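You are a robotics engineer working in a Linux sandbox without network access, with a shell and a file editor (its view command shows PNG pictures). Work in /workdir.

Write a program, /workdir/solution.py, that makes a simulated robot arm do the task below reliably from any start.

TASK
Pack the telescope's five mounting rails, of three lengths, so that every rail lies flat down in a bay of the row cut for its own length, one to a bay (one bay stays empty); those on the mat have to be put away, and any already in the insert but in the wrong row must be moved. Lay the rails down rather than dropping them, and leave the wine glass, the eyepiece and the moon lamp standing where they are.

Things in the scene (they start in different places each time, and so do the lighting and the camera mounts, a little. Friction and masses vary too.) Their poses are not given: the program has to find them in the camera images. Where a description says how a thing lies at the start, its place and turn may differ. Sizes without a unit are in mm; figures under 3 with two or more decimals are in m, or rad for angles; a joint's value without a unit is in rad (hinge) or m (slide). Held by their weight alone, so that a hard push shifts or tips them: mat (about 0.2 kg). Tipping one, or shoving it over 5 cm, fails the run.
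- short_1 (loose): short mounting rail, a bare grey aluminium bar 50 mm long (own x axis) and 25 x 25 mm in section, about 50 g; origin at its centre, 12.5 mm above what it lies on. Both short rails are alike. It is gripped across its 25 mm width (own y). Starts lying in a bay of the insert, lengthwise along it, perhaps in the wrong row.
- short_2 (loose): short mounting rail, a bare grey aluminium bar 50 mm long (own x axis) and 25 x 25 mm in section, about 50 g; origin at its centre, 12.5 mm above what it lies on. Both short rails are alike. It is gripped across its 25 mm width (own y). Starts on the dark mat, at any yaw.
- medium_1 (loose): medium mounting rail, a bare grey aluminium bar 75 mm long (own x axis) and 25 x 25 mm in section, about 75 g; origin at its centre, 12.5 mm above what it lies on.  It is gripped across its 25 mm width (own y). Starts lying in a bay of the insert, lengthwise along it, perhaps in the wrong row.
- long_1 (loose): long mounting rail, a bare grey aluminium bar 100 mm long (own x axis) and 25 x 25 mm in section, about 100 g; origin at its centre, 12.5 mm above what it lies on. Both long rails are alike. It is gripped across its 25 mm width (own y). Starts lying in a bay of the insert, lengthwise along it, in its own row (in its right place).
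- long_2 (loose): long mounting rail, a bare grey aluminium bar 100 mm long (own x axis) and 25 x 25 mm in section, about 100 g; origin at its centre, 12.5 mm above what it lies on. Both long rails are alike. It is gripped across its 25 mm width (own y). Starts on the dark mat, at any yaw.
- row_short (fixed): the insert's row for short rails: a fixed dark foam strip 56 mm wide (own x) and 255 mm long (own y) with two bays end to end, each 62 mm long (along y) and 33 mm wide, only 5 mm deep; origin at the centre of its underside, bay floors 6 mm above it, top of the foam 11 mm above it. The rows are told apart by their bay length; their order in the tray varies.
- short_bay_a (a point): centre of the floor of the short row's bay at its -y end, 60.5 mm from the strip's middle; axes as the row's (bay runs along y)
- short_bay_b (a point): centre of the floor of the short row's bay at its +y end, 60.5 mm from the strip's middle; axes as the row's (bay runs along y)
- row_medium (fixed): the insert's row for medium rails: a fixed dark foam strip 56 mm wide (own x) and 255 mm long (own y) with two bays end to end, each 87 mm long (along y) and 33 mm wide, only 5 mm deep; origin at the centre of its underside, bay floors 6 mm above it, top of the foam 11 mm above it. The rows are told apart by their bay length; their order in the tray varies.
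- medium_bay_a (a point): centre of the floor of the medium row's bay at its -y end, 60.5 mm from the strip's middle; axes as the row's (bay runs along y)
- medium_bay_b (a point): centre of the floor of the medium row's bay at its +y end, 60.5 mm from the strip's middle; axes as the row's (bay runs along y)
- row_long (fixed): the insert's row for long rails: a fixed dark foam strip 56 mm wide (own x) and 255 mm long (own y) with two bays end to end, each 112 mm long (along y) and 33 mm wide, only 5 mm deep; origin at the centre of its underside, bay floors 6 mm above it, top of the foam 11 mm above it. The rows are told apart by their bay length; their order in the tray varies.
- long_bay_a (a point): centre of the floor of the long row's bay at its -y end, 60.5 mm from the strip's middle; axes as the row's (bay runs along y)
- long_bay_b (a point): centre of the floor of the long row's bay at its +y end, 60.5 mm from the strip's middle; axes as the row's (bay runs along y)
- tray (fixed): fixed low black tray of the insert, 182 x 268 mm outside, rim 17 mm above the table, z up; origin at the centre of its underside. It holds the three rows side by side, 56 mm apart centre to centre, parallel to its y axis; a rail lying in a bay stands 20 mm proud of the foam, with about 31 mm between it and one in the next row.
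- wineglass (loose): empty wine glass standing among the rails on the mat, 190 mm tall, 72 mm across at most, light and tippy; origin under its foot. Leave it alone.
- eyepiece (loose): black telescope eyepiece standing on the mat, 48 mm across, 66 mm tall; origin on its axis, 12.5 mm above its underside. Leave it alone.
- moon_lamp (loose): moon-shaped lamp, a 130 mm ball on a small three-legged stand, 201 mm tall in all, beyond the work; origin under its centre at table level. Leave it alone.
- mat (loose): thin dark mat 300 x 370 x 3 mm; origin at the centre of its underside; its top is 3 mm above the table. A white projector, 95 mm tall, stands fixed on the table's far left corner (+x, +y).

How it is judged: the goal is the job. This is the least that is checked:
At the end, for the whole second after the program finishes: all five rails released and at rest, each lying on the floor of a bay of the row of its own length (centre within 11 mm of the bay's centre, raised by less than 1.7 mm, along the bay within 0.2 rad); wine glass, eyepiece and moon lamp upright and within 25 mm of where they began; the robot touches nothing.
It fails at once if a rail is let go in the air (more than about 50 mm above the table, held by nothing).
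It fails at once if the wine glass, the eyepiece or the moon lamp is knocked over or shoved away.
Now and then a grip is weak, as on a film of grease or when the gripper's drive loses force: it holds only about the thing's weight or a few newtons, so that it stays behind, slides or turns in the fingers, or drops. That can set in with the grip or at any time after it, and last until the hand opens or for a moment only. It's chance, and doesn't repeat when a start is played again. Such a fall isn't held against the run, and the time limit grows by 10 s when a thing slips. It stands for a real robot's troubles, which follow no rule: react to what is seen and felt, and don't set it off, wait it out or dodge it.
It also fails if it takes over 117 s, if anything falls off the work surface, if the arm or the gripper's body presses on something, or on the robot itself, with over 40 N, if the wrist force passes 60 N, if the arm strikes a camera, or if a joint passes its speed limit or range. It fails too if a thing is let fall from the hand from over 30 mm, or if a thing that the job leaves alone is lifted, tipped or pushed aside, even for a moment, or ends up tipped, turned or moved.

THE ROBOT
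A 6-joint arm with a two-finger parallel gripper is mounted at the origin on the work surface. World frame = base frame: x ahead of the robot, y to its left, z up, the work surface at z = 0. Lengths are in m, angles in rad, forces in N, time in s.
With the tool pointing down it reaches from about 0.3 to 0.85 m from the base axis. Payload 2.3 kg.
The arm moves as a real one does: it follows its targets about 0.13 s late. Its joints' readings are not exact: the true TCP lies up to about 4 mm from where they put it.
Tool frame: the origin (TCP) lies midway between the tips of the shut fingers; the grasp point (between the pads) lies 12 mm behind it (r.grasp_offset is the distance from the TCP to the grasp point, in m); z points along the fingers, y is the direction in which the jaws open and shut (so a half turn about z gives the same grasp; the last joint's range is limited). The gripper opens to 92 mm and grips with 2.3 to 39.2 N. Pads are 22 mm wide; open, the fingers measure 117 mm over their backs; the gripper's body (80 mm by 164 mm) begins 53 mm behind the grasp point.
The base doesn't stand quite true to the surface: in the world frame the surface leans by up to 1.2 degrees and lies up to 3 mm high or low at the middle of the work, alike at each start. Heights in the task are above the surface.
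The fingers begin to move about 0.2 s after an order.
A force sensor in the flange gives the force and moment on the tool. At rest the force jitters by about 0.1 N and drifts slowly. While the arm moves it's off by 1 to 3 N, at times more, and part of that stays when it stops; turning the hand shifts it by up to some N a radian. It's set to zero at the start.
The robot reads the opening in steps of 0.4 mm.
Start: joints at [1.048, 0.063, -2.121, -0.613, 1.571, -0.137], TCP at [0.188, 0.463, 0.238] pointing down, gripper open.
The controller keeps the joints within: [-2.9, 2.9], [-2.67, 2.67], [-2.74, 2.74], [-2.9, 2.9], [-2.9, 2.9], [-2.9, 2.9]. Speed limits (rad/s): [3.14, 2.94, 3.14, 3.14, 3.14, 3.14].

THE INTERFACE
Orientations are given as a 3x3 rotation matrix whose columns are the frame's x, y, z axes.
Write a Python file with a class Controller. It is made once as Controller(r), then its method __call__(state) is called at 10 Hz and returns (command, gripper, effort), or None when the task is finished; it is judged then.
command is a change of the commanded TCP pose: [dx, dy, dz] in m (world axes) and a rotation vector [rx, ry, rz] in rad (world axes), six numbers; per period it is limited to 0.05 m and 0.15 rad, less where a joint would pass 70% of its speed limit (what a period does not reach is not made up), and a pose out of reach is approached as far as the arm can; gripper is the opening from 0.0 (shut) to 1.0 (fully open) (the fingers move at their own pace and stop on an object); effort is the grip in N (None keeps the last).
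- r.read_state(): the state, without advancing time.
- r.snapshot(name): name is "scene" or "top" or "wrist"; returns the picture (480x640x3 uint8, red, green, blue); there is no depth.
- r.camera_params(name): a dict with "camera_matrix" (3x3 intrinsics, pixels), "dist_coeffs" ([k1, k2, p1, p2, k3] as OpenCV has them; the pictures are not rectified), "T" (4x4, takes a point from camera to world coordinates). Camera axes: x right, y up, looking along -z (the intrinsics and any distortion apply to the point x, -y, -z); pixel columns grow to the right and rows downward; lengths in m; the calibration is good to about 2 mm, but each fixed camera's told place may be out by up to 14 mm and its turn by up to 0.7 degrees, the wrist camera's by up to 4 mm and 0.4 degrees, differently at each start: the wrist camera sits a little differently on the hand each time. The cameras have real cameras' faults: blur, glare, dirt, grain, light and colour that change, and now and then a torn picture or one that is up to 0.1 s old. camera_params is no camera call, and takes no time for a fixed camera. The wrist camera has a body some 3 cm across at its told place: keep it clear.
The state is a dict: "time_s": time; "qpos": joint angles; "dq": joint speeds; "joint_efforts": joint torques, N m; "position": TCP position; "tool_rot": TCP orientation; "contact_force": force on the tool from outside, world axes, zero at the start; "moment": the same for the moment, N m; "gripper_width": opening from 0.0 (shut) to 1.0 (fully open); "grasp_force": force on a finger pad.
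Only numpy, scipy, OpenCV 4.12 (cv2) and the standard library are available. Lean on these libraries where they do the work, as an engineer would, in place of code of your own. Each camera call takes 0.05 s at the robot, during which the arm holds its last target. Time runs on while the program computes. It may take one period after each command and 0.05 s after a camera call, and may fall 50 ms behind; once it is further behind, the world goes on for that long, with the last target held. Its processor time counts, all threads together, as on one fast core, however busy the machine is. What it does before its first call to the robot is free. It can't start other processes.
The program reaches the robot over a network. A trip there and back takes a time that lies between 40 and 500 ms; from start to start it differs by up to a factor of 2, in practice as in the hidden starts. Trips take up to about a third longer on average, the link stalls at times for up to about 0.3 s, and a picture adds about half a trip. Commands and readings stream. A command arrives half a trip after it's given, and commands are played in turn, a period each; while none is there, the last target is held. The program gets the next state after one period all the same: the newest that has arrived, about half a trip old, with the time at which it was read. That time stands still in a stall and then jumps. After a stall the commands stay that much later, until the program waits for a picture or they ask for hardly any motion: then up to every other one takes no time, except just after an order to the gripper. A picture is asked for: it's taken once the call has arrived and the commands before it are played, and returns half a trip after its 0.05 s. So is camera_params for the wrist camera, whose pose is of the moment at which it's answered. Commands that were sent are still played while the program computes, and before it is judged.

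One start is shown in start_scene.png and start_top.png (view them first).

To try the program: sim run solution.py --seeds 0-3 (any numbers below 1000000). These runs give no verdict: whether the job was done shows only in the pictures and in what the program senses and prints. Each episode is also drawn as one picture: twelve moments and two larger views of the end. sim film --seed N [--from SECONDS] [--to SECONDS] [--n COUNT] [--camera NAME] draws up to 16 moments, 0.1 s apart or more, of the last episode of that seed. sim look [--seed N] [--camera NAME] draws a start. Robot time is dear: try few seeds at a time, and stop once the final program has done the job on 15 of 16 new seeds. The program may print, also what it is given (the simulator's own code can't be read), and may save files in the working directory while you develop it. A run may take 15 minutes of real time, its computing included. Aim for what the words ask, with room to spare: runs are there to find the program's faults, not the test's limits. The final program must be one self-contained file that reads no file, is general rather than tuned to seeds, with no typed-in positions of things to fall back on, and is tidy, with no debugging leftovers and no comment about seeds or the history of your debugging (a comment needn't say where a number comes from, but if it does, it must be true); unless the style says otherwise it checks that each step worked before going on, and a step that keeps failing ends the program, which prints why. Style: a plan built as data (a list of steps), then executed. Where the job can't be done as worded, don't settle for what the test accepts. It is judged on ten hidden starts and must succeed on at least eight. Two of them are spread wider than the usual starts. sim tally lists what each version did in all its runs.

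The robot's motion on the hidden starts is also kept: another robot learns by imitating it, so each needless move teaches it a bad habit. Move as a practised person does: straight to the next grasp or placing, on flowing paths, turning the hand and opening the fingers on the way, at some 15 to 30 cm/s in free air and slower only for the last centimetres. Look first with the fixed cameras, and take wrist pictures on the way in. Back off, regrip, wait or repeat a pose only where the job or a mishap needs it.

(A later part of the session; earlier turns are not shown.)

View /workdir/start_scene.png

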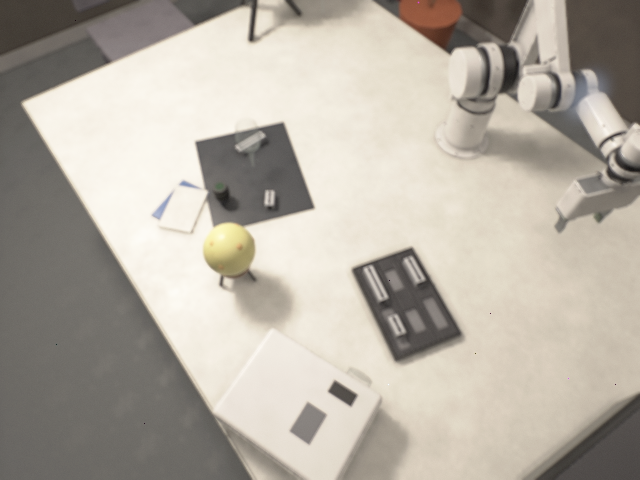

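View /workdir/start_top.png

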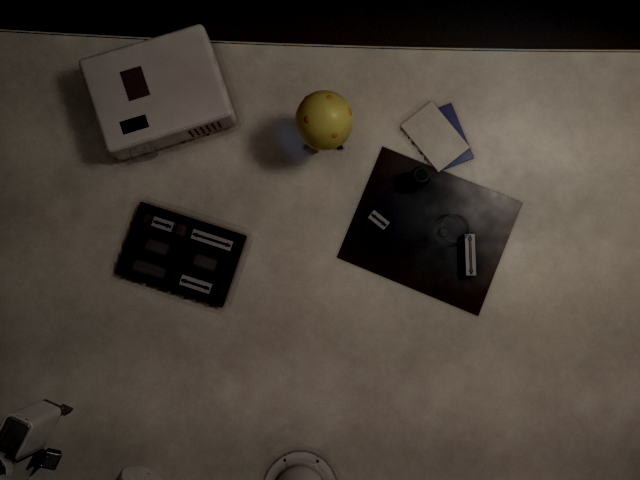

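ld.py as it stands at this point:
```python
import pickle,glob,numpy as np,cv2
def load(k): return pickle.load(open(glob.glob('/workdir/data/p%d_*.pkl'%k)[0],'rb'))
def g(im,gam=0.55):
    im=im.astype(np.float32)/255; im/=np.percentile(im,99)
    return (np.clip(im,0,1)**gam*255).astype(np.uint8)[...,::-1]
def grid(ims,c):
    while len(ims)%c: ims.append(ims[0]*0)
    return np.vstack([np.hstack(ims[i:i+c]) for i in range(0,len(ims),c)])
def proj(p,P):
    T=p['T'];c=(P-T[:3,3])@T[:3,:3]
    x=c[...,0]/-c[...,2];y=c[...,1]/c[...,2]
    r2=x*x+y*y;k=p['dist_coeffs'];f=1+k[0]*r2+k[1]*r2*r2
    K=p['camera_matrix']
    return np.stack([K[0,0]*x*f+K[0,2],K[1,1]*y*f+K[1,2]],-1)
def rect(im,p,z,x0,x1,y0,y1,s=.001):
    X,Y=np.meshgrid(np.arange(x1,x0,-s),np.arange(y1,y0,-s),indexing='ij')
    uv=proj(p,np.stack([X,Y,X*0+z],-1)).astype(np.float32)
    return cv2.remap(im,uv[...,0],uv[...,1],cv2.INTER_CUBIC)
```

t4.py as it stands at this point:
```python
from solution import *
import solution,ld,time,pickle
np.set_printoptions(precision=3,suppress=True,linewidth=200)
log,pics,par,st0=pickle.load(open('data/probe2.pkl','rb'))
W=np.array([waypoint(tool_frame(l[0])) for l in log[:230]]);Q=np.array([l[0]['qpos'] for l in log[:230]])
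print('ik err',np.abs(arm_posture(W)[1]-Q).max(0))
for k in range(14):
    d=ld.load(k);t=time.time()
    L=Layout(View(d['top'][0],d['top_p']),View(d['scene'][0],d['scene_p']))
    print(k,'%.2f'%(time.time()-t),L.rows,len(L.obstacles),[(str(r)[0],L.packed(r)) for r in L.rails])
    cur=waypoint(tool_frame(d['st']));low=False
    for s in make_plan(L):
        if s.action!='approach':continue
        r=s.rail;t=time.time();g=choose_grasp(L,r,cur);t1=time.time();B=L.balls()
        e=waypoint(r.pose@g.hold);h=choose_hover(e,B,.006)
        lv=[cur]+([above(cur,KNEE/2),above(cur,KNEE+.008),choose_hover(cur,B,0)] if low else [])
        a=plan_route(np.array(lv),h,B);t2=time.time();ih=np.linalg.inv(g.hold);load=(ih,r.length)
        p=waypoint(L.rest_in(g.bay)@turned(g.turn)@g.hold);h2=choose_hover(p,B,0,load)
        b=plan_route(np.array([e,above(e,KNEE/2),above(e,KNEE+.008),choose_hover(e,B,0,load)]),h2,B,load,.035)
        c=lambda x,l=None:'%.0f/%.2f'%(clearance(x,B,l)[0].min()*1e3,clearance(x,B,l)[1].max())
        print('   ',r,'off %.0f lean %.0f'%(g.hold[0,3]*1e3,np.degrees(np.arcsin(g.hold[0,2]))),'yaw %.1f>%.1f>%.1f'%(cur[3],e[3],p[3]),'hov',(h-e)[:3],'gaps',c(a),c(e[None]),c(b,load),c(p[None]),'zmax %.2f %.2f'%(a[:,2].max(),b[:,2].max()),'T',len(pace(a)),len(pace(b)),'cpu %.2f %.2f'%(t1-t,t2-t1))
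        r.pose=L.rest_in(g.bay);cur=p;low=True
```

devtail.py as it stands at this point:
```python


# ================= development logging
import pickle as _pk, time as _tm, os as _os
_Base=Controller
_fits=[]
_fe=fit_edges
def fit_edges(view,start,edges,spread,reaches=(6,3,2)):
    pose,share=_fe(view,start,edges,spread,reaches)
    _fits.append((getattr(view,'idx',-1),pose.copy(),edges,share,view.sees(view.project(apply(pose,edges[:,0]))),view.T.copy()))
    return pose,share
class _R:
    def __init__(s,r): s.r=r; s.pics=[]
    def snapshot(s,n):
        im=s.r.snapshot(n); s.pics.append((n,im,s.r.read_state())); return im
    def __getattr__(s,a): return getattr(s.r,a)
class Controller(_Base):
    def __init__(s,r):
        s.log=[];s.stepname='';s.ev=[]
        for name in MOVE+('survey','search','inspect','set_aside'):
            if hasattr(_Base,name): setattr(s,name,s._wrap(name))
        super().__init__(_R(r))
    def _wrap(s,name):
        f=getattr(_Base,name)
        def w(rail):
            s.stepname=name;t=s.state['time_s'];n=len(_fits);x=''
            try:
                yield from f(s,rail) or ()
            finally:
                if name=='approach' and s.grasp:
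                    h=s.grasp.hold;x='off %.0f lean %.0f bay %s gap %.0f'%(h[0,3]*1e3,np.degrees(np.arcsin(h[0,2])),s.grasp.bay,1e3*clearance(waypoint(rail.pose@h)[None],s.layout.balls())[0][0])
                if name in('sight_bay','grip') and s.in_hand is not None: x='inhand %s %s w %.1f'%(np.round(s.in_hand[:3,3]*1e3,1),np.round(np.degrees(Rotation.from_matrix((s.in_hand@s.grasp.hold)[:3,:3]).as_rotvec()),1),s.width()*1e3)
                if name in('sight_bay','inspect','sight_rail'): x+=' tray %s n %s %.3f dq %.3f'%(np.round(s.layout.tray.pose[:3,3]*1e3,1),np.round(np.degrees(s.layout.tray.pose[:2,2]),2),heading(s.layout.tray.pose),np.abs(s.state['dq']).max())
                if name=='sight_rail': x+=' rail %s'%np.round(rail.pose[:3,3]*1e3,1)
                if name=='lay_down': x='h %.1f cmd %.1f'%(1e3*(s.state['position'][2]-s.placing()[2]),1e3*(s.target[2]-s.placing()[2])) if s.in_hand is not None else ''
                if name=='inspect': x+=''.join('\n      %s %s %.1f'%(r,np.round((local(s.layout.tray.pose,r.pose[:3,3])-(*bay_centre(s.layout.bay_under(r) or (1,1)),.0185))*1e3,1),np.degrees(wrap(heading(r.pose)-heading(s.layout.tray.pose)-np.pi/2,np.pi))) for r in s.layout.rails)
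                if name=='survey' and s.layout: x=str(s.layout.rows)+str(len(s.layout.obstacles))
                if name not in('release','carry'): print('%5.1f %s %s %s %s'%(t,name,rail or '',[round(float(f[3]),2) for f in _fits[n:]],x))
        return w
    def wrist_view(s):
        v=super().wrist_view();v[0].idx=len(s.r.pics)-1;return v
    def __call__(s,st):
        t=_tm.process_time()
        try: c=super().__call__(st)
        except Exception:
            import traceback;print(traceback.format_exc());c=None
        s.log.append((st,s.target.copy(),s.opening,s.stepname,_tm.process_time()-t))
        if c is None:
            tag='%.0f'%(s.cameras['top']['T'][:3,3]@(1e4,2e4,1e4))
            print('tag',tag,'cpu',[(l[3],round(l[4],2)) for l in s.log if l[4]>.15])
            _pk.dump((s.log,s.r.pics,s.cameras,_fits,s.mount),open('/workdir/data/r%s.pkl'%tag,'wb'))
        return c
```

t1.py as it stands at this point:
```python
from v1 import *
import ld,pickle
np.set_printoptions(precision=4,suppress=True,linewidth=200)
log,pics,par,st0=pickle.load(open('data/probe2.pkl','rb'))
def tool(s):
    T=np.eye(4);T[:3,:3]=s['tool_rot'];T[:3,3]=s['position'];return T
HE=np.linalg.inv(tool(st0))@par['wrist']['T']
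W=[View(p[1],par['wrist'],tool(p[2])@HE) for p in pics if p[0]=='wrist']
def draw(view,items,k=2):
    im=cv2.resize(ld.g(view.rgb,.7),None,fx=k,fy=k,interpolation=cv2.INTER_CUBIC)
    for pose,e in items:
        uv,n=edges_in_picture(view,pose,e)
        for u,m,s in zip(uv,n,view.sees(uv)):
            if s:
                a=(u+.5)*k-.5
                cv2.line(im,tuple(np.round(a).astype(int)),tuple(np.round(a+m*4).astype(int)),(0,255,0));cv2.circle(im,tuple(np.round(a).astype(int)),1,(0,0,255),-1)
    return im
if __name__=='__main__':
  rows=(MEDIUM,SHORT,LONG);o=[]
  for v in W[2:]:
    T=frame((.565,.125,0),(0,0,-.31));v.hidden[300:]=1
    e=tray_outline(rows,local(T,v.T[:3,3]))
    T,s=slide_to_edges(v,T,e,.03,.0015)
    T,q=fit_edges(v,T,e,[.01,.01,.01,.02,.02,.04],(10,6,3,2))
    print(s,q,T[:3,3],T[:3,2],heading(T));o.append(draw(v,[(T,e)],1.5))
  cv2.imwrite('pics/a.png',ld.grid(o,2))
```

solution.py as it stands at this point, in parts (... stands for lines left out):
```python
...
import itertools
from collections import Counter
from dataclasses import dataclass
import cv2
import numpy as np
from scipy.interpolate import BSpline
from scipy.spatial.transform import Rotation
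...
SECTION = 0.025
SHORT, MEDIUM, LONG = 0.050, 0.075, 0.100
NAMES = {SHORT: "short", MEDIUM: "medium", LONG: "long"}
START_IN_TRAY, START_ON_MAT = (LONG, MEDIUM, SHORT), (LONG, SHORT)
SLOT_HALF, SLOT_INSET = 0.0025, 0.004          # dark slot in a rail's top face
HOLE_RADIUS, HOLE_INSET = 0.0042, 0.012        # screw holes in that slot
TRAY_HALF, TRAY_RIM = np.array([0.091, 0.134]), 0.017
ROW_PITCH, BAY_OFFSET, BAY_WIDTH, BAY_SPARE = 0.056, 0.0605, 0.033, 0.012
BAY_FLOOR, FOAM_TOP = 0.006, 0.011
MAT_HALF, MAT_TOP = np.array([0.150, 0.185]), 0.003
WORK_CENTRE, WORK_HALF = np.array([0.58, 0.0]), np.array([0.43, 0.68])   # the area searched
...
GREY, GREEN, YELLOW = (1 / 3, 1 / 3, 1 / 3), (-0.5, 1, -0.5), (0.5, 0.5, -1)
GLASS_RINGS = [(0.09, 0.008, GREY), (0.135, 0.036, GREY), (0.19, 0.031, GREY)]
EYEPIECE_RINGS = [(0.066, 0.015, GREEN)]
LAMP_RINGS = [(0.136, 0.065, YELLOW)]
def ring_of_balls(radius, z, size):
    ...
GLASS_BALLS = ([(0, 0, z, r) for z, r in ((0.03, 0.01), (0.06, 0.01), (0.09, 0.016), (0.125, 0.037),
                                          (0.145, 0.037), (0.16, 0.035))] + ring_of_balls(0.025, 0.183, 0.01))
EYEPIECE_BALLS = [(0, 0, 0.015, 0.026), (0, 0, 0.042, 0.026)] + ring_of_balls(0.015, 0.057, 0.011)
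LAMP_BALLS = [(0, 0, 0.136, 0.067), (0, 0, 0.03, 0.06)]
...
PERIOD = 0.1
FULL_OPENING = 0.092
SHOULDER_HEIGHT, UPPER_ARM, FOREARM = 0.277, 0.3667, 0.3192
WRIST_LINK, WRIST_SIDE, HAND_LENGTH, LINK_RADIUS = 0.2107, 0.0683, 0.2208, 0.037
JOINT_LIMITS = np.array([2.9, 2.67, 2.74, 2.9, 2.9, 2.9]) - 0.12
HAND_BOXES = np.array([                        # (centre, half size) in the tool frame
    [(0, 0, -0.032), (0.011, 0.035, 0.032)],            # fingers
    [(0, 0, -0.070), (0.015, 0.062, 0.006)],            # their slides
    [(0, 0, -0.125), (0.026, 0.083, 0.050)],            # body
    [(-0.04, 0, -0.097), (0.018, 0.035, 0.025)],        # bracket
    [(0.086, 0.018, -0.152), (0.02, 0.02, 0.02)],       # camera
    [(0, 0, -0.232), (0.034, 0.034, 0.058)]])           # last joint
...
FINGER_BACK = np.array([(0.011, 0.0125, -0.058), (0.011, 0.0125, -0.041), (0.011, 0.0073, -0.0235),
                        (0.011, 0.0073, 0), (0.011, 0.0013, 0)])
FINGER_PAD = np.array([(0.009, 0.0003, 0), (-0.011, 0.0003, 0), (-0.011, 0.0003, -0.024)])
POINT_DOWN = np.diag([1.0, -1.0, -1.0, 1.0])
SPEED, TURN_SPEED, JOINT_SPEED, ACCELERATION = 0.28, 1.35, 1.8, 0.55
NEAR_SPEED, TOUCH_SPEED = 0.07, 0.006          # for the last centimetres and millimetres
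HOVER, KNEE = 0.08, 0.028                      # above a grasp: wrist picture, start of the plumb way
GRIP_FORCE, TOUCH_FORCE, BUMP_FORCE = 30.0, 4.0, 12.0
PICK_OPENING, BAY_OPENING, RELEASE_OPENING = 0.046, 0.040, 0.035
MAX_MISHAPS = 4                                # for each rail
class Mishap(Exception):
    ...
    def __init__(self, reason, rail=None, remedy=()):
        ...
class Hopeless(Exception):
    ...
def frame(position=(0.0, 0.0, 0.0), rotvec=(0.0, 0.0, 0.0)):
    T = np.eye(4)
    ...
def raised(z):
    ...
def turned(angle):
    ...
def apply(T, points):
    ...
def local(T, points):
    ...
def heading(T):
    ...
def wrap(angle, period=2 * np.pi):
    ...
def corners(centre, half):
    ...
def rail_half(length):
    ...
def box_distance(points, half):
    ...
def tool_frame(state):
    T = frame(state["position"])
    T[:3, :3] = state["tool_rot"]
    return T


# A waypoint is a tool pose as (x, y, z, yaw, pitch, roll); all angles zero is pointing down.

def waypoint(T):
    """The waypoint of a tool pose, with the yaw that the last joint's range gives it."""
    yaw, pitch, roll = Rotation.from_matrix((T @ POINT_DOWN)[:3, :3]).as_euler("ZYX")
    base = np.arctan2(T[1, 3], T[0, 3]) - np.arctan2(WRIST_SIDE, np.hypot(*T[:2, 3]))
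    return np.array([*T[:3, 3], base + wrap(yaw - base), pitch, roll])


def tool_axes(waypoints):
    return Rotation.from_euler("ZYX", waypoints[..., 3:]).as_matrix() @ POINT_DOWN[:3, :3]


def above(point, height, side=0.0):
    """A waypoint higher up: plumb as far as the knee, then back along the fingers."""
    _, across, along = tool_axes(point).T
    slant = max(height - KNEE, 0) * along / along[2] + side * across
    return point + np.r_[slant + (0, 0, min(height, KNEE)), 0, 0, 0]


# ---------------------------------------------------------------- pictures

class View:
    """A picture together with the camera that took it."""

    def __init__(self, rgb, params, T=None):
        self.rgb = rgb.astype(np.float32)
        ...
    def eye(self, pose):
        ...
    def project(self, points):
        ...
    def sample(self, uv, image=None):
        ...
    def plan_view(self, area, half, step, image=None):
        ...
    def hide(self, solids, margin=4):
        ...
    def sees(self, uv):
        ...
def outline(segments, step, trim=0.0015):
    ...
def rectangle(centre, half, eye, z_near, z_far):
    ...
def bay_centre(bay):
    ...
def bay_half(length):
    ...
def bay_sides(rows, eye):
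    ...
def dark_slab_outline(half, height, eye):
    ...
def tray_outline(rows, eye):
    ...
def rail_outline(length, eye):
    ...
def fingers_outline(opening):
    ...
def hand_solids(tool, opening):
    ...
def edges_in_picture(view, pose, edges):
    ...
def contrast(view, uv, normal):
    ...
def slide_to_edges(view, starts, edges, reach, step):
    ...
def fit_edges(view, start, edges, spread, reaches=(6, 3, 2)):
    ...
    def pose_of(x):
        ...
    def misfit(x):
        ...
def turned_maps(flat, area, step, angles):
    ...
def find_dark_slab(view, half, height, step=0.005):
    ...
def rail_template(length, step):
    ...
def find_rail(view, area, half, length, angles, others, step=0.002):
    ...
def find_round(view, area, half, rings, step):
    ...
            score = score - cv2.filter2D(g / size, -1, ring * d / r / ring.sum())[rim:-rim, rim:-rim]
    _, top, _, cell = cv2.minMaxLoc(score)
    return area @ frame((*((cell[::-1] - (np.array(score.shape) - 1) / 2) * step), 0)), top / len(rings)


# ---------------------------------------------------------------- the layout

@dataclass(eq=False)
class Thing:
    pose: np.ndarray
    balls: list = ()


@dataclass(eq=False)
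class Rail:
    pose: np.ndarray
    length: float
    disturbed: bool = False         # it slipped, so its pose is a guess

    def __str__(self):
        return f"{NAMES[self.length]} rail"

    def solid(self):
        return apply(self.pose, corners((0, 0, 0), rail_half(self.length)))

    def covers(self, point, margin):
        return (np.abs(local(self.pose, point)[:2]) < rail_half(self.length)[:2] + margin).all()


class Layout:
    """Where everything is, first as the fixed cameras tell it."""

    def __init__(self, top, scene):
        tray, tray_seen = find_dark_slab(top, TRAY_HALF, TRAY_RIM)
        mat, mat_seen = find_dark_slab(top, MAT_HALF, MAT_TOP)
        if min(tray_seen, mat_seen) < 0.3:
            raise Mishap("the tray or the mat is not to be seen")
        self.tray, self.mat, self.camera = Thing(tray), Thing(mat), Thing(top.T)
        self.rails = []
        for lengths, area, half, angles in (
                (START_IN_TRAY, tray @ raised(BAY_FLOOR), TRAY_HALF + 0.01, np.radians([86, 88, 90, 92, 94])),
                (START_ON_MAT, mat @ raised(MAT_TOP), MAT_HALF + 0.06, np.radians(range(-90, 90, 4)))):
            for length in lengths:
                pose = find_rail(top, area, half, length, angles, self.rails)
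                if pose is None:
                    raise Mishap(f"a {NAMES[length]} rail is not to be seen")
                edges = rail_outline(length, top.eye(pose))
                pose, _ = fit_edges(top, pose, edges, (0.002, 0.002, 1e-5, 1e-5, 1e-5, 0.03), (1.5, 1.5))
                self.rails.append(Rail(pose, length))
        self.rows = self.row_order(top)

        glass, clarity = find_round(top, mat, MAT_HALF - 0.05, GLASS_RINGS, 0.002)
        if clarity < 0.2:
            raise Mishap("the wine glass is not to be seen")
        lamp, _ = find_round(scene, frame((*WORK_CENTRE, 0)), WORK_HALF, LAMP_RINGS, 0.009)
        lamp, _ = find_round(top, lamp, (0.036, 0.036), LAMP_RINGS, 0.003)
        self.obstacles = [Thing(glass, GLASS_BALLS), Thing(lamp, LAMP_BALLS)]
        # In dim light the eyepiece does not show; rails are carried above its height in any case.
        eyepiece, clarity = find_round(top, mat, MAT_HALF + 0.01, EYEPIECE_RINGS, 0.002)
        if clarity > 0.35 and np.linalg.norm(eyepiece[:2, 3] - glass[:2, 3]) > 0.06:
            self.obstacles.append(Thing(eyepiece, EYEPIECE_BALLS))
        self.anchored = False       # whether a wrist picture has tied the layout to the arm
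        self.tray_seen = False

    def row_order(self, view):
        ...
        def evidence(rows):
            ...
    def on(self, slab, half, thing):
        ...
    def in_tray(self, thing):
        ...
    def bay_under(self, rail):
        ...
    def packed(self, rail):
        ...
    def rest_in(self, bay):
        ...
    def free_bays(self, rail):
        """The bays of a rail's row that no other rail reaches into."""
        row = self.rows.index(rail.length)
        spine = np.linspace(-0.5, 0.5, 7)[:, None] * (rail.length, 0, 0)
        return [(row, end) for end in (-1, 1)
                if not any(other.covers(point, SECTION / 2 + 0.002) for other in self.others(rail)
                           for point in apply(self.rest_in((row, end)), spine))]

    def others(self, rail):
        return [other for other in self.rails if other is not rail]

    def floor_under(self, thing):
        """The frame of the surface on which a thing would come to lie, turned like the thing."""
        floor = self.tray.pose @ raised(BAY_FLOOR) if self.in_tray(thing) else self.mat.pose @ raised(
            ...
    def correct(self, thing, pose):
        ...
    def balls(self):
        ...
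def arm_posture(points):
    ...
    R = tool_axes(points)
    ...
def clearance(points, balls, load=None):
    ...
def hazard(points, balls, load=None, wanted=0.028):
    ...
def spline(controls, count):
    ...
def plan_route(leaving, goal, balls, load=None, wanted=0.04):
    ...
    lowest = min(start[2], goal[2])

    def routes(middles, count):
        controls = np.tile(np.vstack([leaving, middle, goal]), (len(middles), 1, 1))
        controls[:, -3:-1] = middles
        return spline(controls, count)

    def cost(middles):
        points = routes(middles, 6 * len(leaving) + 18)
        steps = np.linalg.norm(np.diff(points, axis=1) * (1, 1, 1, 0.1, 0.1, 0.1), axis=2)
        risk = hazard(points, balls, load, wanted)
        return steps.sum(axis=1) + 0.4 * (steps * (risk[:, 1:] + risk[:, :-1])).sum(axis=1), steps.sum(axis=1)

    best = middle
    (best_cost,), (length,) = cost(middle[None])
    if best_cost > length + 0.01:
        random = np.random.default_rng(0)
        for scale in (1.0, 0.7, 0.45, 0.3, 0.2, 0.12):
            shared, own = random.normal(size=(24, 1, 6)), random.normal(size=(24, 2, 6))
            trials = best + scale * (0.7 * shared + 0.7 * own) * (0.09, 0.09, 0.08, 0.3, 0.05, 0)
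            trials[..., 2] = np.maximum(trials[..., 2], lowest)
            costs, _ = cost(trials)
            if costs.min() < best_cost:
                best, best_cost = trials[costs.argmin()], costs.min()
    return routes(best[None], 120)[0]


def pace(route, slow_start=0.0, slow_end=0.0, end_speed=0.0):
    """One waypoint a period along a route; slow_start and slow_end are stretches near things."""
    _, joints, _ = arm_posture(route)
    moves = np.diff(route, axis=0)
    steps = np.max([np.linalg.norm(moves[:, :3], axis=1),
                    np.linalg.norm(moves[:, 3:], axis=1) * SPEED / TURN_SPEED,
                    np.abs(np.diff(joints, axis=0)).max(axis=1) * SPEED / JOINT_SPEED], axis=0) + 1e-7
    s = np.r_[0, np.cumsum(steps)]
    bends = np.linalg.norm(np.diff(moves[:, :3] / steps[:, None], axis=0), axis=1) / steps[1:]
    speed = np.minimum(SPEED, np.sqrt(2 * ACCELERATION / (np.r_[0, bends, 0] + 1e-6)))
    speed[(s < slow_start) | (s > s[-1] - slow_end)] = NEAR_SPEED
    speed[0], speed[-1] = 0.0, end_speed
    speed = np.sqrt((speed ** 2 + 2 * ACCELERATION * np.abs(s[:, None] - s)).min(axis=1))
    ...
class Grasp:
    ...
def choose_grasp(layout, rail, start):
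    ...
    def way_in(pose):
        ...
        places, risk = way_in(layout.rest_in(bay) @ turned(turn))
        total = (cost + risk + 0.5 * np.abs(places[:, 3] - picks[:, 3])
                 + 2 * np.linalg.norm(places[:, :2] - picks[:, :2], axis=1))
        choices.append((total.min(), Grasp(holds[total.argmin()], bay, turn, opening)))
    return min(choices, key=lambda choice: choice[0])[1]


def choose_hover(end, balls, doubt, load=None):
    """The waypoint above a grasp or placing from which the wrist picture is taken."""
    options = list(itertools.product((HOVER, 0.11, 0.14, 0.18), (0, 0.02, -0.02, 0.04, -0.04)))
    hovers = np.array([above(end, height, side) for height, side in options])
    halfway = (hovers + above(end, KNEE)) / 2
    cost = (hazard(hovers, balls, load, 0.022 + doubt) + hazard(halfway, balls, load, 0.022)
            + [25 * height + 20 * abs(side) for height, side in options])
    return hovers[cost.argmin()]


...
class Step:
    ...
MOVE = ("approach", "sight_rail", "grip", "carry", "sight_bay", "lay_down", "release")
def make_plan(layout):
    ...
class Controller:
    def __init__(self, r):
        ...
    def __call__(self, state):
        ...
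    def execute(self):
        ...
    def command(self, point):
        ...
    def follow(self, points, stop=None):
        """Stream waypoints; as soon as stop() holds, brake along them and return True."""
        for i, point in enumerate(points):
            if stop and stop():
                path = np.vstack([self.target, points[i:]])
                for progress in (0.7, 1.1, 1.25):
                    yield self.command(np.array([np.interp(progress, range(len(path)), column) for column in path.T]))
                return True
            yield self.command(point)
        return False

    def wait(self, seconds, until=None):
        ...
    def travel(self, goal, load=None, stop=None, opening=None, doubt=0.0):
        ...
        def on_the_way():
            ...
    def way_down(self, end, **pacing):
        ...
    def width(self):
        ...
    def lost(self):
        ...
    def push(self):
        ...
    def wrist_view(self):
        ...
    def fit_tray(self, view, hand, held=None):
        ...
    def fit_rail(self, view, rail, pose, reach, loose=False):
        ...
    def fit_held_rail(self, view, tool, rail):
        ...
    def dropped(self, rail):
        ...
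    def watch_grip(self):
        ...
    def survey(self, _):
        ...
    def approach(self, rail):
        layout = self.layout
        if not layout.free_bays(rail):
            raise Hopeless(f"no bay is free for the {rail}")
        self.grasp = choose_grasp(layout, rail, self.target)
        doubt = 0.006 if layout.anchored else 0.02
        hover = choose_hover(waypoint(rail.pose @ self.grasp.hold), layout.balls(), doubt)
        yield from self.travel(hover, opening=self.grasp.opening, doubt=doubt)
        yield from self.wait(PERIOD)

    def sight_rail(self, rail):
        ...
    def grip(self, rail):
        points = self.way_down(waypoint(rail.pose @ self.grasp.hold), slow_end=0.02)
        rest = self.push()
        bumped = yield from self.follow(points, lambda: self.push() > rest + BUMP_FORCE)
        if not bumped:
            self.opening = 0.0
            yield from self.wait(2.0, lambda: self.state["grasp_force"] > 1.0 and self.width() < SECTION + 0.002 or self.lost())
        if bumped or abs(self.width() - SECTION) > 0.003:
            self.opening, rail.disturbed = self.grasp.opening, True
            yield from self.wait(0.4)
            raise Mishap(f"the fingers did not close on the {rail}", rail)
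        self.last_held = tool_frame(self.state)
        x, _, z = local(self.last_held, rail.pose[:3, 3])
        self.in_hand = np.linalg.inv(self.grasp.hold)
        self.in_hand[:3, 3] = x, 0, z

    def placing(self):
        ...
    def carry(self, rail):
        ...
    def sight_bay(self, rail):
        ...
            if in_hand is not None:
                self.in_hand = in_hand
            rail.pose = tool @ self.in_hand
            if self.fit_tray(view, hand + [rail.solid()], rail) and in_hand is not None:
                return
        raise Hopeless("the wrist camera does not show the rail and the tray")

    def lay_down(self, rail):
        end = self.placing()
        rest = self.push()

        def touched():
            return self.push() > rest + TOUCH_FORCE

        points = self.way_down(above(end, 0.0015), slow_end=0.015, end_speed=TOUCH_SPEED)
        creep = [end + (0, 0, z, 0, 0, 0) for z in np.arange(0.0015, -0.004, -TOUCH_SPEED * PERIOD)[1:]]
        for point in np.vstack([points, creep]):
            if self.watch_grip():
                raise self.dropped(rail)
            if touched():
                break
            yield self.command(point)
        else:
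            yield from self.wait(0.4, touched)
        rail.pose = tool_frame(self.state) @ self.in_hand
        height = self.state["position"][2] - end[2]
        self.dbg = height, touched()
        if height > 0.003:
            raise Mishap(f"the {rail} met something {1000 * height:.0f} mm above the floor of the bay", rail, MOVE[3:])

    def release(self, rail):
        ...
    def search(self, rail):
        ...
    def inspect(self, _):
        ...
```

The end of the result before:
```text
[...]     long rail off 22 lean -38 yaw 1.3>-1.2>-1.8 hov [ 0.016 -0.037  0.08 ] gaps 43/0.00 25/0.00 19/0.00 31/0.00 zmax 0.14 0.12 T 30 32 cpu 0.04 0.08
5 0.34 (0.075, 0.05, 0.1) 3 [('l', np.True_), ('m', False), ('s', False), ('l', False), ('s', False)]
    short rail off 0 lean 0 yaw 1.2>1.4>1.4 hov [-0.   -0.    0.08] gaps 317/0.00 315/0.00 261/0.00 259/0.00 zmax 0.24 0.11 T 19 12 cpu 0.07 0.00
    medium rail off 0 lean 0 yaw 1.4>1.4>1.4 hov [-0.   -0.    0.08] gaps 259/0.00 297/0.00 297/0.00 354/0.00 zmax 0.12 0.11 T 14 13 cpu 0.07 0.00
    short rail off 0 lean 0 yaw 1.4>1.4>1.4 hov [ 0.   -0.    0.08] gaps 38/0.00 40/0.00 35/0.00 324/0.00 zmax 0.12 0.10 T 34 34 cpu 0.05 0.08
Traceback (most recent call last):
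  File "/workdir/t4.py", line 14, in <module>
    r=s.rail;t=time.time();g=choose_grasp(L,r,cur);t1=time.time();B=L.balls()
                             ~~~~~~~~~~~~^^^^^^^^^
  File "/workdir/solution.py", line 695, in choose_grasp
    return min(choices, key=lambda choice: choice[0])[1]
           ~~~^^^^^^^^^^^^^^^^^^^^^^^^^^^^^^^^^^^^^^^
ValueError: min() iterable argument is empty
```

```bash
cd /workdir; wc -l solution.py; python3 - <<'E'
s=open('solution.py').read()
def rep(a,b,new):
    global s
    i=s.index(a);j=s.index(b,i);s=s[:i]+new+s[j:]
rep('def waypoint(T)','# ---------------------------------------------------------------- pictures','''def waypoint(T):
    """The waypoint of a tool pose (or a stack of them), with the yaw that the last joint's range gives it."""
    point = np.concatenate([T[..., :3, 3], Rotation.from_matrix((T @ POINT_DOWN)[..., :3, :3]).as_euler("ZYX")], axis=-1)
    base = np.arctan2(point[..., 1], point[..., 0]) - np.arctan2(WRIST_SIDE, np.hypot(point[..., 0], point[..., 1]))
    point[..., 3] = base + wrap(point[..., 3] - base)
    return point


def tool_axes(points):
    return Rotation.from_euler("ZYX", points[..., 3:]).as_matrix() @ POINT_DOWN[:3, :3]


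def above(point, height, side=0.0):
    """A waypoint higher up: plumb as far as the knee, then back along the fingers."""
    R, higher = tool_axes(point), point.copy()
    higher[..., :3] += max(height - KNEE, 0) * R[..., 2] / R[..., 2:, 2] + side * R[..., 1] + (0, 0, min(height, KNEE))
    return higher


''')
rep('        spine = np.linspace(-0.5','    def others','''        marks = np.array(list(itertools.product(np.linspace(-1, 1, 7), (-1, 0, 1), [0]))) * rail_half(rail.length)
        return [(row, end) for end in (-1, 1)
                if not any(other.covers(apply(self.rest_in((row, end)), marks), 0.002) for other in self.others(rail))]

''')
rep('    def covers(','class Layout','''    def covers(self, points, margin):
        return (np.abs(local(self.pose, points)[..., :2]) < rail_half(self.length)[:2] + margin).all(axis=-1).any()


''')
rep('@dataclass\nclass Grasp','def choose_hover','''@dataclass
class Grasp:
    """How a rail is taken and where it goes."""
    reach: np.ndarray       # the tool in the rail's frame as the fingers come down
    hold: np.ndarray        # the same once they have closed and turned the rail square to them
    opening: float
    bay: tuple
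    turn: float             # the rail's turn in the bay: 0 or pi


def choose_grasp(layout, rail, start):
    """The grasp and bay that keep best clear of the obstacles with the least turning and leaning.
    Beside an obstacle the hand may lean along the rail, take it off centre or come in askew."""
    in_tray, balls = layout.in_tray(rail), layout.balls()
    spare = rail.length / 2 - 0.016
    options = list(itertools.product((0, np.pi), np.radians([0, 10, -10, 20, -20, 30, -30, 40, -40]),
                                     (0, 0.3 * spare, -0.3 * spare, 0.7 * spare, -0.7 * spare)))
    spots = np.array([frame((offset, 0, (0.006 if in_tray else 0.004) + 0.005 * abs(lean))) for _, lean, offset in options])
    hands = np.array([turned(flip) @ frame(rotvec=(0, lean, 0)) @ POINT_DOWN @ raised(0.006) for flip, lean, _ in options])
    holds = spots @ hands

    def way_in(poses):
        ends = waypoint(poses)
        return ends, hazard(np.array([above(ends, height) for height in (0, KNEE, 0.055, HOVER)]), balls).max(axis=0)

    placings = [(bay, turn, *way_in(layout.rest_in(bay) @ turned(turn) @ holds))
                for bay, turn in itertools.product(layout.free_bays(rail), (0, np.pi))]
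    choices = []
    for skew in (0.0,) if in_tray else (0.0, 0.25, -0.25, 0.5, -0.5):
        opening = (BAY_OPENING if in_tray else PICK_OPENING) + 0.03 * abs(skew)
        reaches = spots @ turned(skew) @ hands
        picks, cost = way_in(rail.pose @ reaches)
        cost += [2 * abs(lean) + 150 * abs(offset) + 2.5 * abs(skew) for _, lean, offset in options]
        cost += 0.5 * np.abs(picks[:, 3] - start[3])
        tips = np.array([(x, side * (opening / 2 + y), 0, 1) for x in (-0.011, 0, 0.011) for y in (0, 0.008) for side in (-1, 1)])
        for other in layout.others(rail):
            points = (tips @ (np.linalg.inv(other.pose) @ rail.pose @ reaches).transpose(0, 2, 1))[..., :3]
            cost += 2000 * np.maximum(0.004 - box_distance(points, rail_half(other.length)).min(axis=1), 0)
        for bay, turn, places, risk in placings:
            total = (cost + risk + 0.5 * np.abs(places[:, 3] - picks[:, 3])
                     + 2 * np.linalg.norm(places[:, :2] - picks[:, :2], axis=1))
            i = total.argmin()
            choices.append((total[i], Grasp(reaches[i], holds[i], opening, bay, turn)))
    return min(choices, key=lambda choice: choice[0])[1]


''')
rep('    def cost(middles):','def pace(','''    def cost(middles):
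        points = routes(middles, 6 * len(leaving) + 18)
        steps = np.linalg.norm(np.diff(points, axis=1) * (1, 1, 1, 0.1, 0.1, 0.1), axis=2)
        risk = hazard(points, balls, load, wanted)
        if load:        # a rail may slip: keep it low, and from over the obstacles
            aside = np.linalg.norm(points[..., None, :2] - balls[:, :2], axis=-1).min(axis=-1)
            risk += 12 * np.maximum(points[..., 2] - 0.13, 0) + 20 * np.maximum(0.06 - aside, 0)
        return steps.sum(axis=1) + 0.4 * (steps * (risk[:, 1:] + risk[:, :-1])).sum(axis=1), steps.sum(axis=1)

    best = middle
    (best_cost,), (length,) = cost(middle[None])
    if best_cost > length + 0.01:
        across = np.r_[np.cross(goal[:3] - start[:3], (0, 0, 1)) / (distance + 1e-6), 0, 0, 0]
        trials = np.array([middle + np.outer(shares, side * across + (0, 0, up, 0, 0, 0))
                           for shares in ((1, 1), (1, 0.4), (0.4, 1))
                           for side, up in ((0.07, 0), (-0.07, 0), (0.15, 0), (-0.15, 0), (0.24, 0), (-0.24, 0), (0, 0.08), (0, 0.17))])
        random = np.random.default_rng(0)
        for scale in (0.7, 0.5, 0.4, 0.3, 0.2, 0.12, 0.0):
            trials[..., 2] = np.maximum(trials[..., 2], lowest)
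            costs, _ = cost(trials)
            if costs.min() < best_cost:
                best, best_cost = trials[costs.argmin()], costs.min()
            noise = random.normal(size=(20, 1, 6)) + random.normal(size=(20, 2, 6))
            trials = best + scale * noise * (0.06, 0.06, 0.05, 0.25, 0.04, 0)
    return routes(best[None], 120)[0]


''')
s=s.replace("hover = choose_hover(waypoint(rail.pose @ self.grasp.hold)","hover = choose_hover(waypoint(rail.pose @ self.grasp.reach)").replace("self.way_down(waypoint(rail.pose @ self.grasp.hold)","self.way_down(waypoint(rail.pose @ self.grasp.reach)")
s=s.replace("""        x, _, z = local(self.last_held, rail.pose[:3, 3])
        self.in_hand = np.linalg.inv(self.grasp.hold)
        self.in_hand[:3, 3] = x, 0, z
""","""        self.in_hand = np.linalg.inv(self.grasp.hold)
""")
open('solution.py','w').write(s)
t=open('t4.py').read()
t=t.replace("e=waypoint(r.pose@g.hold)","e=waypoint(r.pose@g.reach)").replace("'yaw %.1f>","'skew %.2f'%wrap(heading(g.reach)-heading(g.hold)),'yaw %.1f>")
open('t4.py','w').write(t)
t=open('devtail.py').read()
t=t.replace("h=s.grasp.hold;x='off %.0f lean %.0f bay %s gap %.0f'%(","h=s.grasp.reach;x='skew %.2f off %.0f lean %.0f bay %s gap %.0f'%(wrap(heading(h)-heading(s.grasp.hold)),")
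open('devtail.py','w').write(t)
E
python3 t4.py | grep -v "off 0 lean 0 skew 0.00.*zmax 0.[12]. 0.1[012]"
```

```text
1034 solution.py
ik err [0.    0.001 0.002 0.002 0.    0.   ]
0 0.37 (0.05, 0.1, 0.075) 3 [('l', np.True_), ('m', np.True_), ('s', False), ('l', False), ('s', False)]
    short rail off 2 lean 20 skew 0.00 yaw 1.8>0.9>1.8 hov [-0.012 -0.015  0.08 ] gaps 38/0.00 49/0.00 35/0.00 174/0.00 zmax 0.12 0.10 T 35 31 cpu 0.04 0.08
1 0.35 (0.075, 0.05, 0.1) 3 [('l', np.True_), ('m', False), ('s', False), ('l', False), ('s', False)]
2 0.35 (0.1, 0.05, 0.075) 2 [('l', np.True_), ('m', np.True_), ('s', False), ('l', False), ('s', False)]
    short rail off 3 lean -30 skew 0.50 yaw 1.3>-0.0>1.3 hov [ 0.03  -0.001  0.08 ] gaps 38/0.00 10/0.00 8/0.00 112/0.00 zmax 0.12 0.10 T 24 22 cpu 0.03 0.00
3 0.35 (0.1, 0.075, 0.05) 3 [('l', np.True_), ('m', np.True_), ('s', False), ('l', False), ('s', False)]
    short rail off 1 lean 10 skew 0.00 yaw 1.6>-0.3>-1.5 hov [-0.009  0.003  0.08 ] gaps 71/0.00 37/0.00 37/0.00 79/0.00 zmax 0.12 0.12 T 24 19 cpu 0.04 0.00
    long rail off 0 lean 0 skew 0.00 yaw -1.5>-1.2>-1.5 hov [-0.    0.    0.08] gaps 39/0.00 44/0.00 35/0.00 230/0.00 zmax 0.24 0.13 T 32 35 cpu 0.04 0.08
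4 0.34 (0.05, 0.1, 0.075) 3 [('l', np.True_), ('m', np.True_), ('s', False), ('l', False), ('s', False)]
    long rail off -4 lean -40 skew -0.50 yaw 1.3>1.5>1.3 hov [-0.005 -0.043  0.08 ] gaps 36/0.00 31/0.00 25/0.00 30/0.00 zmax 0.12 0.13 T 31 39 cpu 0.04 0.08
5 0.34 (0.075, 0.05, 0.1) 3 [('l', np.True_), ('m', False), ('s', False), ('l', False), ('s', False)]
6 0.35 (0.1, 0.05, 0.075) 3 [('l', np.True_), ('m', np.True_), ('s', False), ('l', False), ('s', False)]
    long rail off -1 lean -10 skew 0.00 yaw 1.5>-0.8>-1.6 hov [ 0.007 -0.006  0.08 ] gaps 39/0.00 28/0.00 28/0.00 188/0.00 zmax 0.11 0.11 T 28 33 cpu 0.04 0.08
7 0.35 (0.1, 0.075, 0.05) 3 [('l', np.True_), ('m', np.True_), ('s', False), ('l', False), ('s', False)]
    short rail off -3 lean 0 skew 0.00 yaw 1.4>1.9>1.4 hov [0.019 0.007 0.08 ] gaps 31/0.00 14/0.00 14/0.00 100/0.00 zmax 0.10 0.10 T 22 19 cpu 0.04 0.08
    long rail off -2 lean -20 skew -0.25 yaw 1.4>1.6>1.4 hov [-0.    -0.019  0.08 ] gaps 35/0.00 26/0.00 26/0.00 172/0.00 zmax 0.17 0.18 T 32 33 cpu 0.04 0.08
8 0.35 (0.1, 0.05, 0.075) 2 [('l', np.True_), ('m', np.True_), ('s', False), ('l', False), ('s', False)]
    long rail off 1 lean 10 skew 0.25 yaw 1.7>-0.1>-1.4 hov [-0.009  0.001  0.08 ] gaps 40/0.00 31/0.00 27/0.00 310/0.00 zmax 0.12 0.10 T 23 26 cpu 0.03 0.00
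9 0.34 (0.05, 0.075, 0.1) 3 [('l', np.True_), ('m', False), ('s', False), ('l', False), ('s', False)]
    short rail off 4 lean 40 skew 0.00 yaw 1.7>0.6>1.7 hov [-0.036 -0.024  0.08 ] gaps 38/0.00 38/0.00 33/0.00 163/0.00 zmax 0.13 0.10 T 33 31 cpu 0.04 0.08
10 0.34 (0.1, 0.05, 0.075) 3 [('l', np.True_), ('m', False), ('s', False), ('l', False), ('s', False)]
    short rail off -4 lean -40 skew -0.50 yaw 1.4>0.8>1.4 hov [-0.032 -0.03   0.08 ] gaps 34/0.00 30/0.00 30/0.00 74/0.00 zmax 0.16 0.11 T 25 27 cpu 0.04 0.08
11 0.35 (0.075, 0.1, 0.05) 3 [('l', np.True_), ('m', np.True_), ('s', False), ('l', False), ('s', False)]
    short rail off -4 lean -40 skew 0.50 yaw 1.3>0.5>1.3 hov [0.038 0.021 0.08 ] gaps 55/0.00 27/0.00 26/0.00 178/0.00 zmax 0.12 0.11 T 24 21 cpu 0.04 0.00
12 0.45 (0.05, 0.1, 0.075) 3 [('l', np.True_), ('m', np.True_), ('s', False), ('l', False), ('s', False)]
    short rail off 2 lean 20 skew 0.00 yaw 1.4>2.0>1.4 hov [-0.008  0.017  0.08 ] gaps 58/0.00 39/0.00 37/0.00 331/0.00 zmax 0.12 0.12 T 27 23 cpu 0.04 0.00
    long rail off 2 lean 20 skew 0.00 yaw 1.4>0.5>1.4 hov [-0.017 -0.009  0.08 ] gaps 41/0.00 34/0.00 24/0.00 306/0.00 zmax 0.14 0.29 T 34 40 cpu 0.04 0.08
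13 0.35 (0.05, 0.075, 0.1) 3 [('l', np.True_), ('m', False), ('s', False), ('l', False), ('s', False)]
```

```bash
cd /workdir; cat > t5.py <<'E'
from solution import *
import ld
np.set_printoptions(precision=3,suppress=True,linewidth=200)
d=ld.load(2);L=Layout(View(d['top'][0],d['top_p']),View(d['scene'][0],d['scene_p']))
r=L.rails[4];B=L.balls();print(r.pose[:3,3],heading(r.pose),local(r.pose,L.obstacles[0].pose[:3,3]))
for flip in(0,np.pi):
 for sk in (0,.5,-.5,.7,-.7):
  o=[]
  for lean in np.radians([-50,-40,-30,-20,0,20,30,40]):
    e=waypoint(r.pose@raised(.006)@turned(sk+flip)@frame(rotvec=(0,lean,0))@POINT_DOWN@raised(.006))
    g,s=clearance(np.array([above(e,h) for h in(0,KNEE,.055,.08)]),B);o.append('%4.0f/%4.0f/%.2f'%(g[0]*1e3,g.min()*1e3,s.max()))
  print('%.0f %5.1f'%(flip,sk),*o)
E
python3 t5.py; (cat solution.py devtail.py > dev.py; sim run dev.py --seeds 0)
```

```text
[ 0.644 -0.227  0.016] -0.5382735920244047 [-0.012 -0.079 -0.016]
0   0.0    9/ -10/0.56   -6/ -23/0.29  -22/ -36/0.04  -39/ -41/0.00  -41/ -41/0.00  -16/ -26/0.00   -1/ -13/0.00   10/  -0/0.35
0   0.5  -20/ -36/0.51  -33/ -51/0.24  -53/ -57/0.00  -57/ -57/0.00  -15/ -15/0.00   -1/  -4/0.00    8/   6/0.00   19/  18/0.35
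0  -0.5   32/  27/0.44   15/  15/0.18    3/   2/0.00   -2/ -10/0.00  -36/ -36/0.00  -45/ -45/0.00  -35/ -45/0.00  -17/ -35/0.00
0   0.7  -28/ -44/0.44  -42/ -60/0.17  -63/ -63/0.00  -52/ -52/0.00  -19/ -19/0.00    1/  -3/0.00   12/  10/0.00   25/  24/0.22
0  -0.7   35/  35/0.32   18/  18/0.07   -2/  -2/0.00   -4/  -4/0.00  -21/ -21/0.00  -52/ -52/0.00  -47/ -52/0.00  -28/ -46/0.00
3   0.0   25/  12/0.66   13/  -0/0.65   -1/ -13/0.29  -16/ -26/0.28  -41/ -41/0.26  -39/ -41/0.26  -22/ -36/0.30   -6/ -23/0.56
3   0.5   36/  36/0.51   36/  36/0.46   31/  23/0.07   18/  10/0.03  -15/ -15/0.00  -57/ -57/0.00  -53/ -57/0.00  -33/ -51/0.24
3  -0.5   -6/ -23/0.41  -17/ -35/0.00  -35/ -45/0.00  -45/ -45/0.00  -36/ -36/0.00   -2/ -10/0.00    6/   2/0.00   13/  11/0.18
3   0.7   41/  41/0.41   41/  41/0.22   27/  27/0.00   16/  16/0.00   -3/  -3/0.00  -52/ -52/0.00  -63/ -63/0.00  -42/ -60/0.17
3  -0.7  -16/ -32/0.35  -28/ -46/0.00  -47/ -52/0.00  -52/ -52/0.00  -21/ -21/0.00   -0/  -2/0.00    7/   5/0.00   17/  15/0.07
seed 0: stopped at 9.37 s: the force at the wrist passed 60 N (9.37 s, 0.59 s of it while the program computed)
  peaks (forces smoothed over 0.04 s; joint_speed as a share of its limit): {'wrist_N': 60.16, 'joint_speed': 0.21}
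  printed:
      0.1 survey  [0.68, 0.57, 0.98, 1.0, 1.0, 1.0, 0.96, 1.0] (0.075, 0.05, 0.1)3
      0.5 approach short rail [] skew 0.00 off 0 lean 0 bay (1, -1) gap 170
      4.3 sight_rail short rail [0.48, 0.89]  tray [583.1 125.3  -2.9] n [ 0.98 -0.42] -0.284 dq 0.006 rail [512.4  87.6  25. ]
      4.7 grip short rail [] inhand [ 0. -0. -0.] [0. 0. 0.] w 24.7
      7.7 sight_bay short rail [0.78, 0.78, 0.52] inhand [ 0.6  0.6 -0.7] [ 0.  -0.4  0. ] w 24.7 tray [582.3 125.   -3.9] n [ 1.06 -0.36] -0.290 dq 0.002
      8.1 lay_down short rail [] h 10.2 cmd 0.3
    9.2 s, lay_down: the short rail met something 10 mm above the floor of the bay
seed 0 drawn, picture: /workdir/pics/film_16_0.png
1 run
```

```bash
cd /workdir; python3 - <<'E'
t=open('devtail.py').read()
t=t.replace("""        if c is None:
            tag='%.0f'%(s.cameras['top']['T'][:3,3]@(1e4,2e4,1e4))
            print('tag',tag,'cpu',[(l[3],round(l[4],2)) for l in s.log if l[4]>.15])
            _pk.dump((s.log,s.r.pics,s.cameras,_fits,s.mount),open('/workdir/data/r%s.pkl'%tag,'wb'))
""","""        if len(s.log)==1:
            tag='%.0f'%(s.cameras['top']['T'][:3,3]@(1e4,2e4,1e4));print('tag',tag);s.f=open('/workdir/data/r%s.pkl'%tag,'wb');s.np=s.nf=0
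        _pk.dump((s.log[-1],s.r.pics[s.np:],s.cameras if len(s.log)==1 else None,_fits[s.nf:],s.mount),s.f);s.f.flush();s.np=len(s.r.pics);s.nf=len(_fits)
        if c is None: print('cpu',[(l[3],round(l[4],2)) for l in s.log if l[4]>.15])
""")
open('devtail.py','w').write(t)
E
cat > rl.py <<'E'
import pickle,sys,glob,os,ld
from solution import *
np.set_printoptions(precision=2,suppress=True,linewidth=200)
def rload(tag=None):
    fn='data/r%s.pkl'%tag if tag else max(glob.glob('data/r*.pkl'),key=os.path.getmtime)
    f=open(fn,'rb');log=[];pics=[];fits=[];cams=None
    while True:
        try: l,p,c,ft,m=pickle.load(f)
        except Exception: break
        log.append(l);pics+=p;fits+=ft;cams=cams or c
    return log,pics,cams,fits,m
def drawfits(pics,cams,fits,idx,k=1.5):
    im=cv2.resize(ld.g(pics[idx][1],.7),None,fx=k,fy=k,interpolation=cv2.INTER_CUBIC)
    for i,pose,e,share,seen,T in fits:
        if i!=idx: continue
        v=View(pics[idx][1],cams['wrist'],T)
        for u in v.project(apply(pose,e[:,0]))[seen]: cv2.circle(im,tuple(np.round(((u+.5)*k-.5)*8).astype(int)),9,(0,0,255),-1,cv2.LINE_AA,3)
    cv2.putText(im,'%d t=%.1f'%(idx,pics[idx][2]['time_s']),(5,25),0,.8,(255,0,0),2)
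    return im
if __name__=='__main__':
    log,pics,cams,fits,m=rload(sys.argv[1] if len(sys.argv)>1 else None)
    ids=[int(a) for a in sys.argv[2:]] or [i for i,p in enumerate(pics) if p[0]=='wrist'][1:]
    big=len(ids)<=4
    cv2.imwrite('pics/a.png',ld.grid([drawfits(pics,cams,fits,i,1.5 if big else 1) for i in ids],2 if big else 3))
E
cat solution.py devtail.py | sed 's/^            yield self.command(point)$/            yield self.command(point)/; s/^    def lay_down(self, rail):/    def lay_down(self, rail):\n        raise Hopeless("dev stop")/' > dev.py; sim run dev.py --seeds 0; python3 rl.py
```

View /workdir/pics/a.png

```text
seed 0: ran (9.41 s, 0.56 s of it while the program computed)
  peaks (forces smoothed over 0.04 s; joint_speed as a share of its limit): {'wrist_N': 0.97, 'joint_speed': 0.21}
  printed:
      0.1 survey  [0.68, 0.57, 0.98, 1.0, 1.0, 1.0, 0.96, 1.0] (0.075, 0.05, 0.1)3
    tag 16715
      0.5 approach short rail [] skew 0.00 off 0 lean 0 bay (1, -1) gap 170
      4.3 sight_rail short rail [0.5, 0.9]  tray [583.1 125.1  -3. ] n [ 1.15 -0.35] -0.284 dq 0.005 rail [512.4  87.6  25. ]
      4.7 grip short rail [] inhand [ 0. -0. -0.] [0. 0. 0.] w 24.7
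      7.5 sight_bay short rail [0.75, 0.78, 0.52] inhand [-1.8  0.4  0.1] [-0. -6.  0.] w 24.7 tray [582.4 125.   -4. ] n [ 1.23 -0.31] -0.290 dq 0.002
      8.0 lay_down short rail [] h 81.1 cmd 80.6
    Giving up at lay_down: dev stop
    cpu [('approach', 0.42)]
seed 0 drawn, picture: /workdir/pics/film_17_0.png
1 run
```

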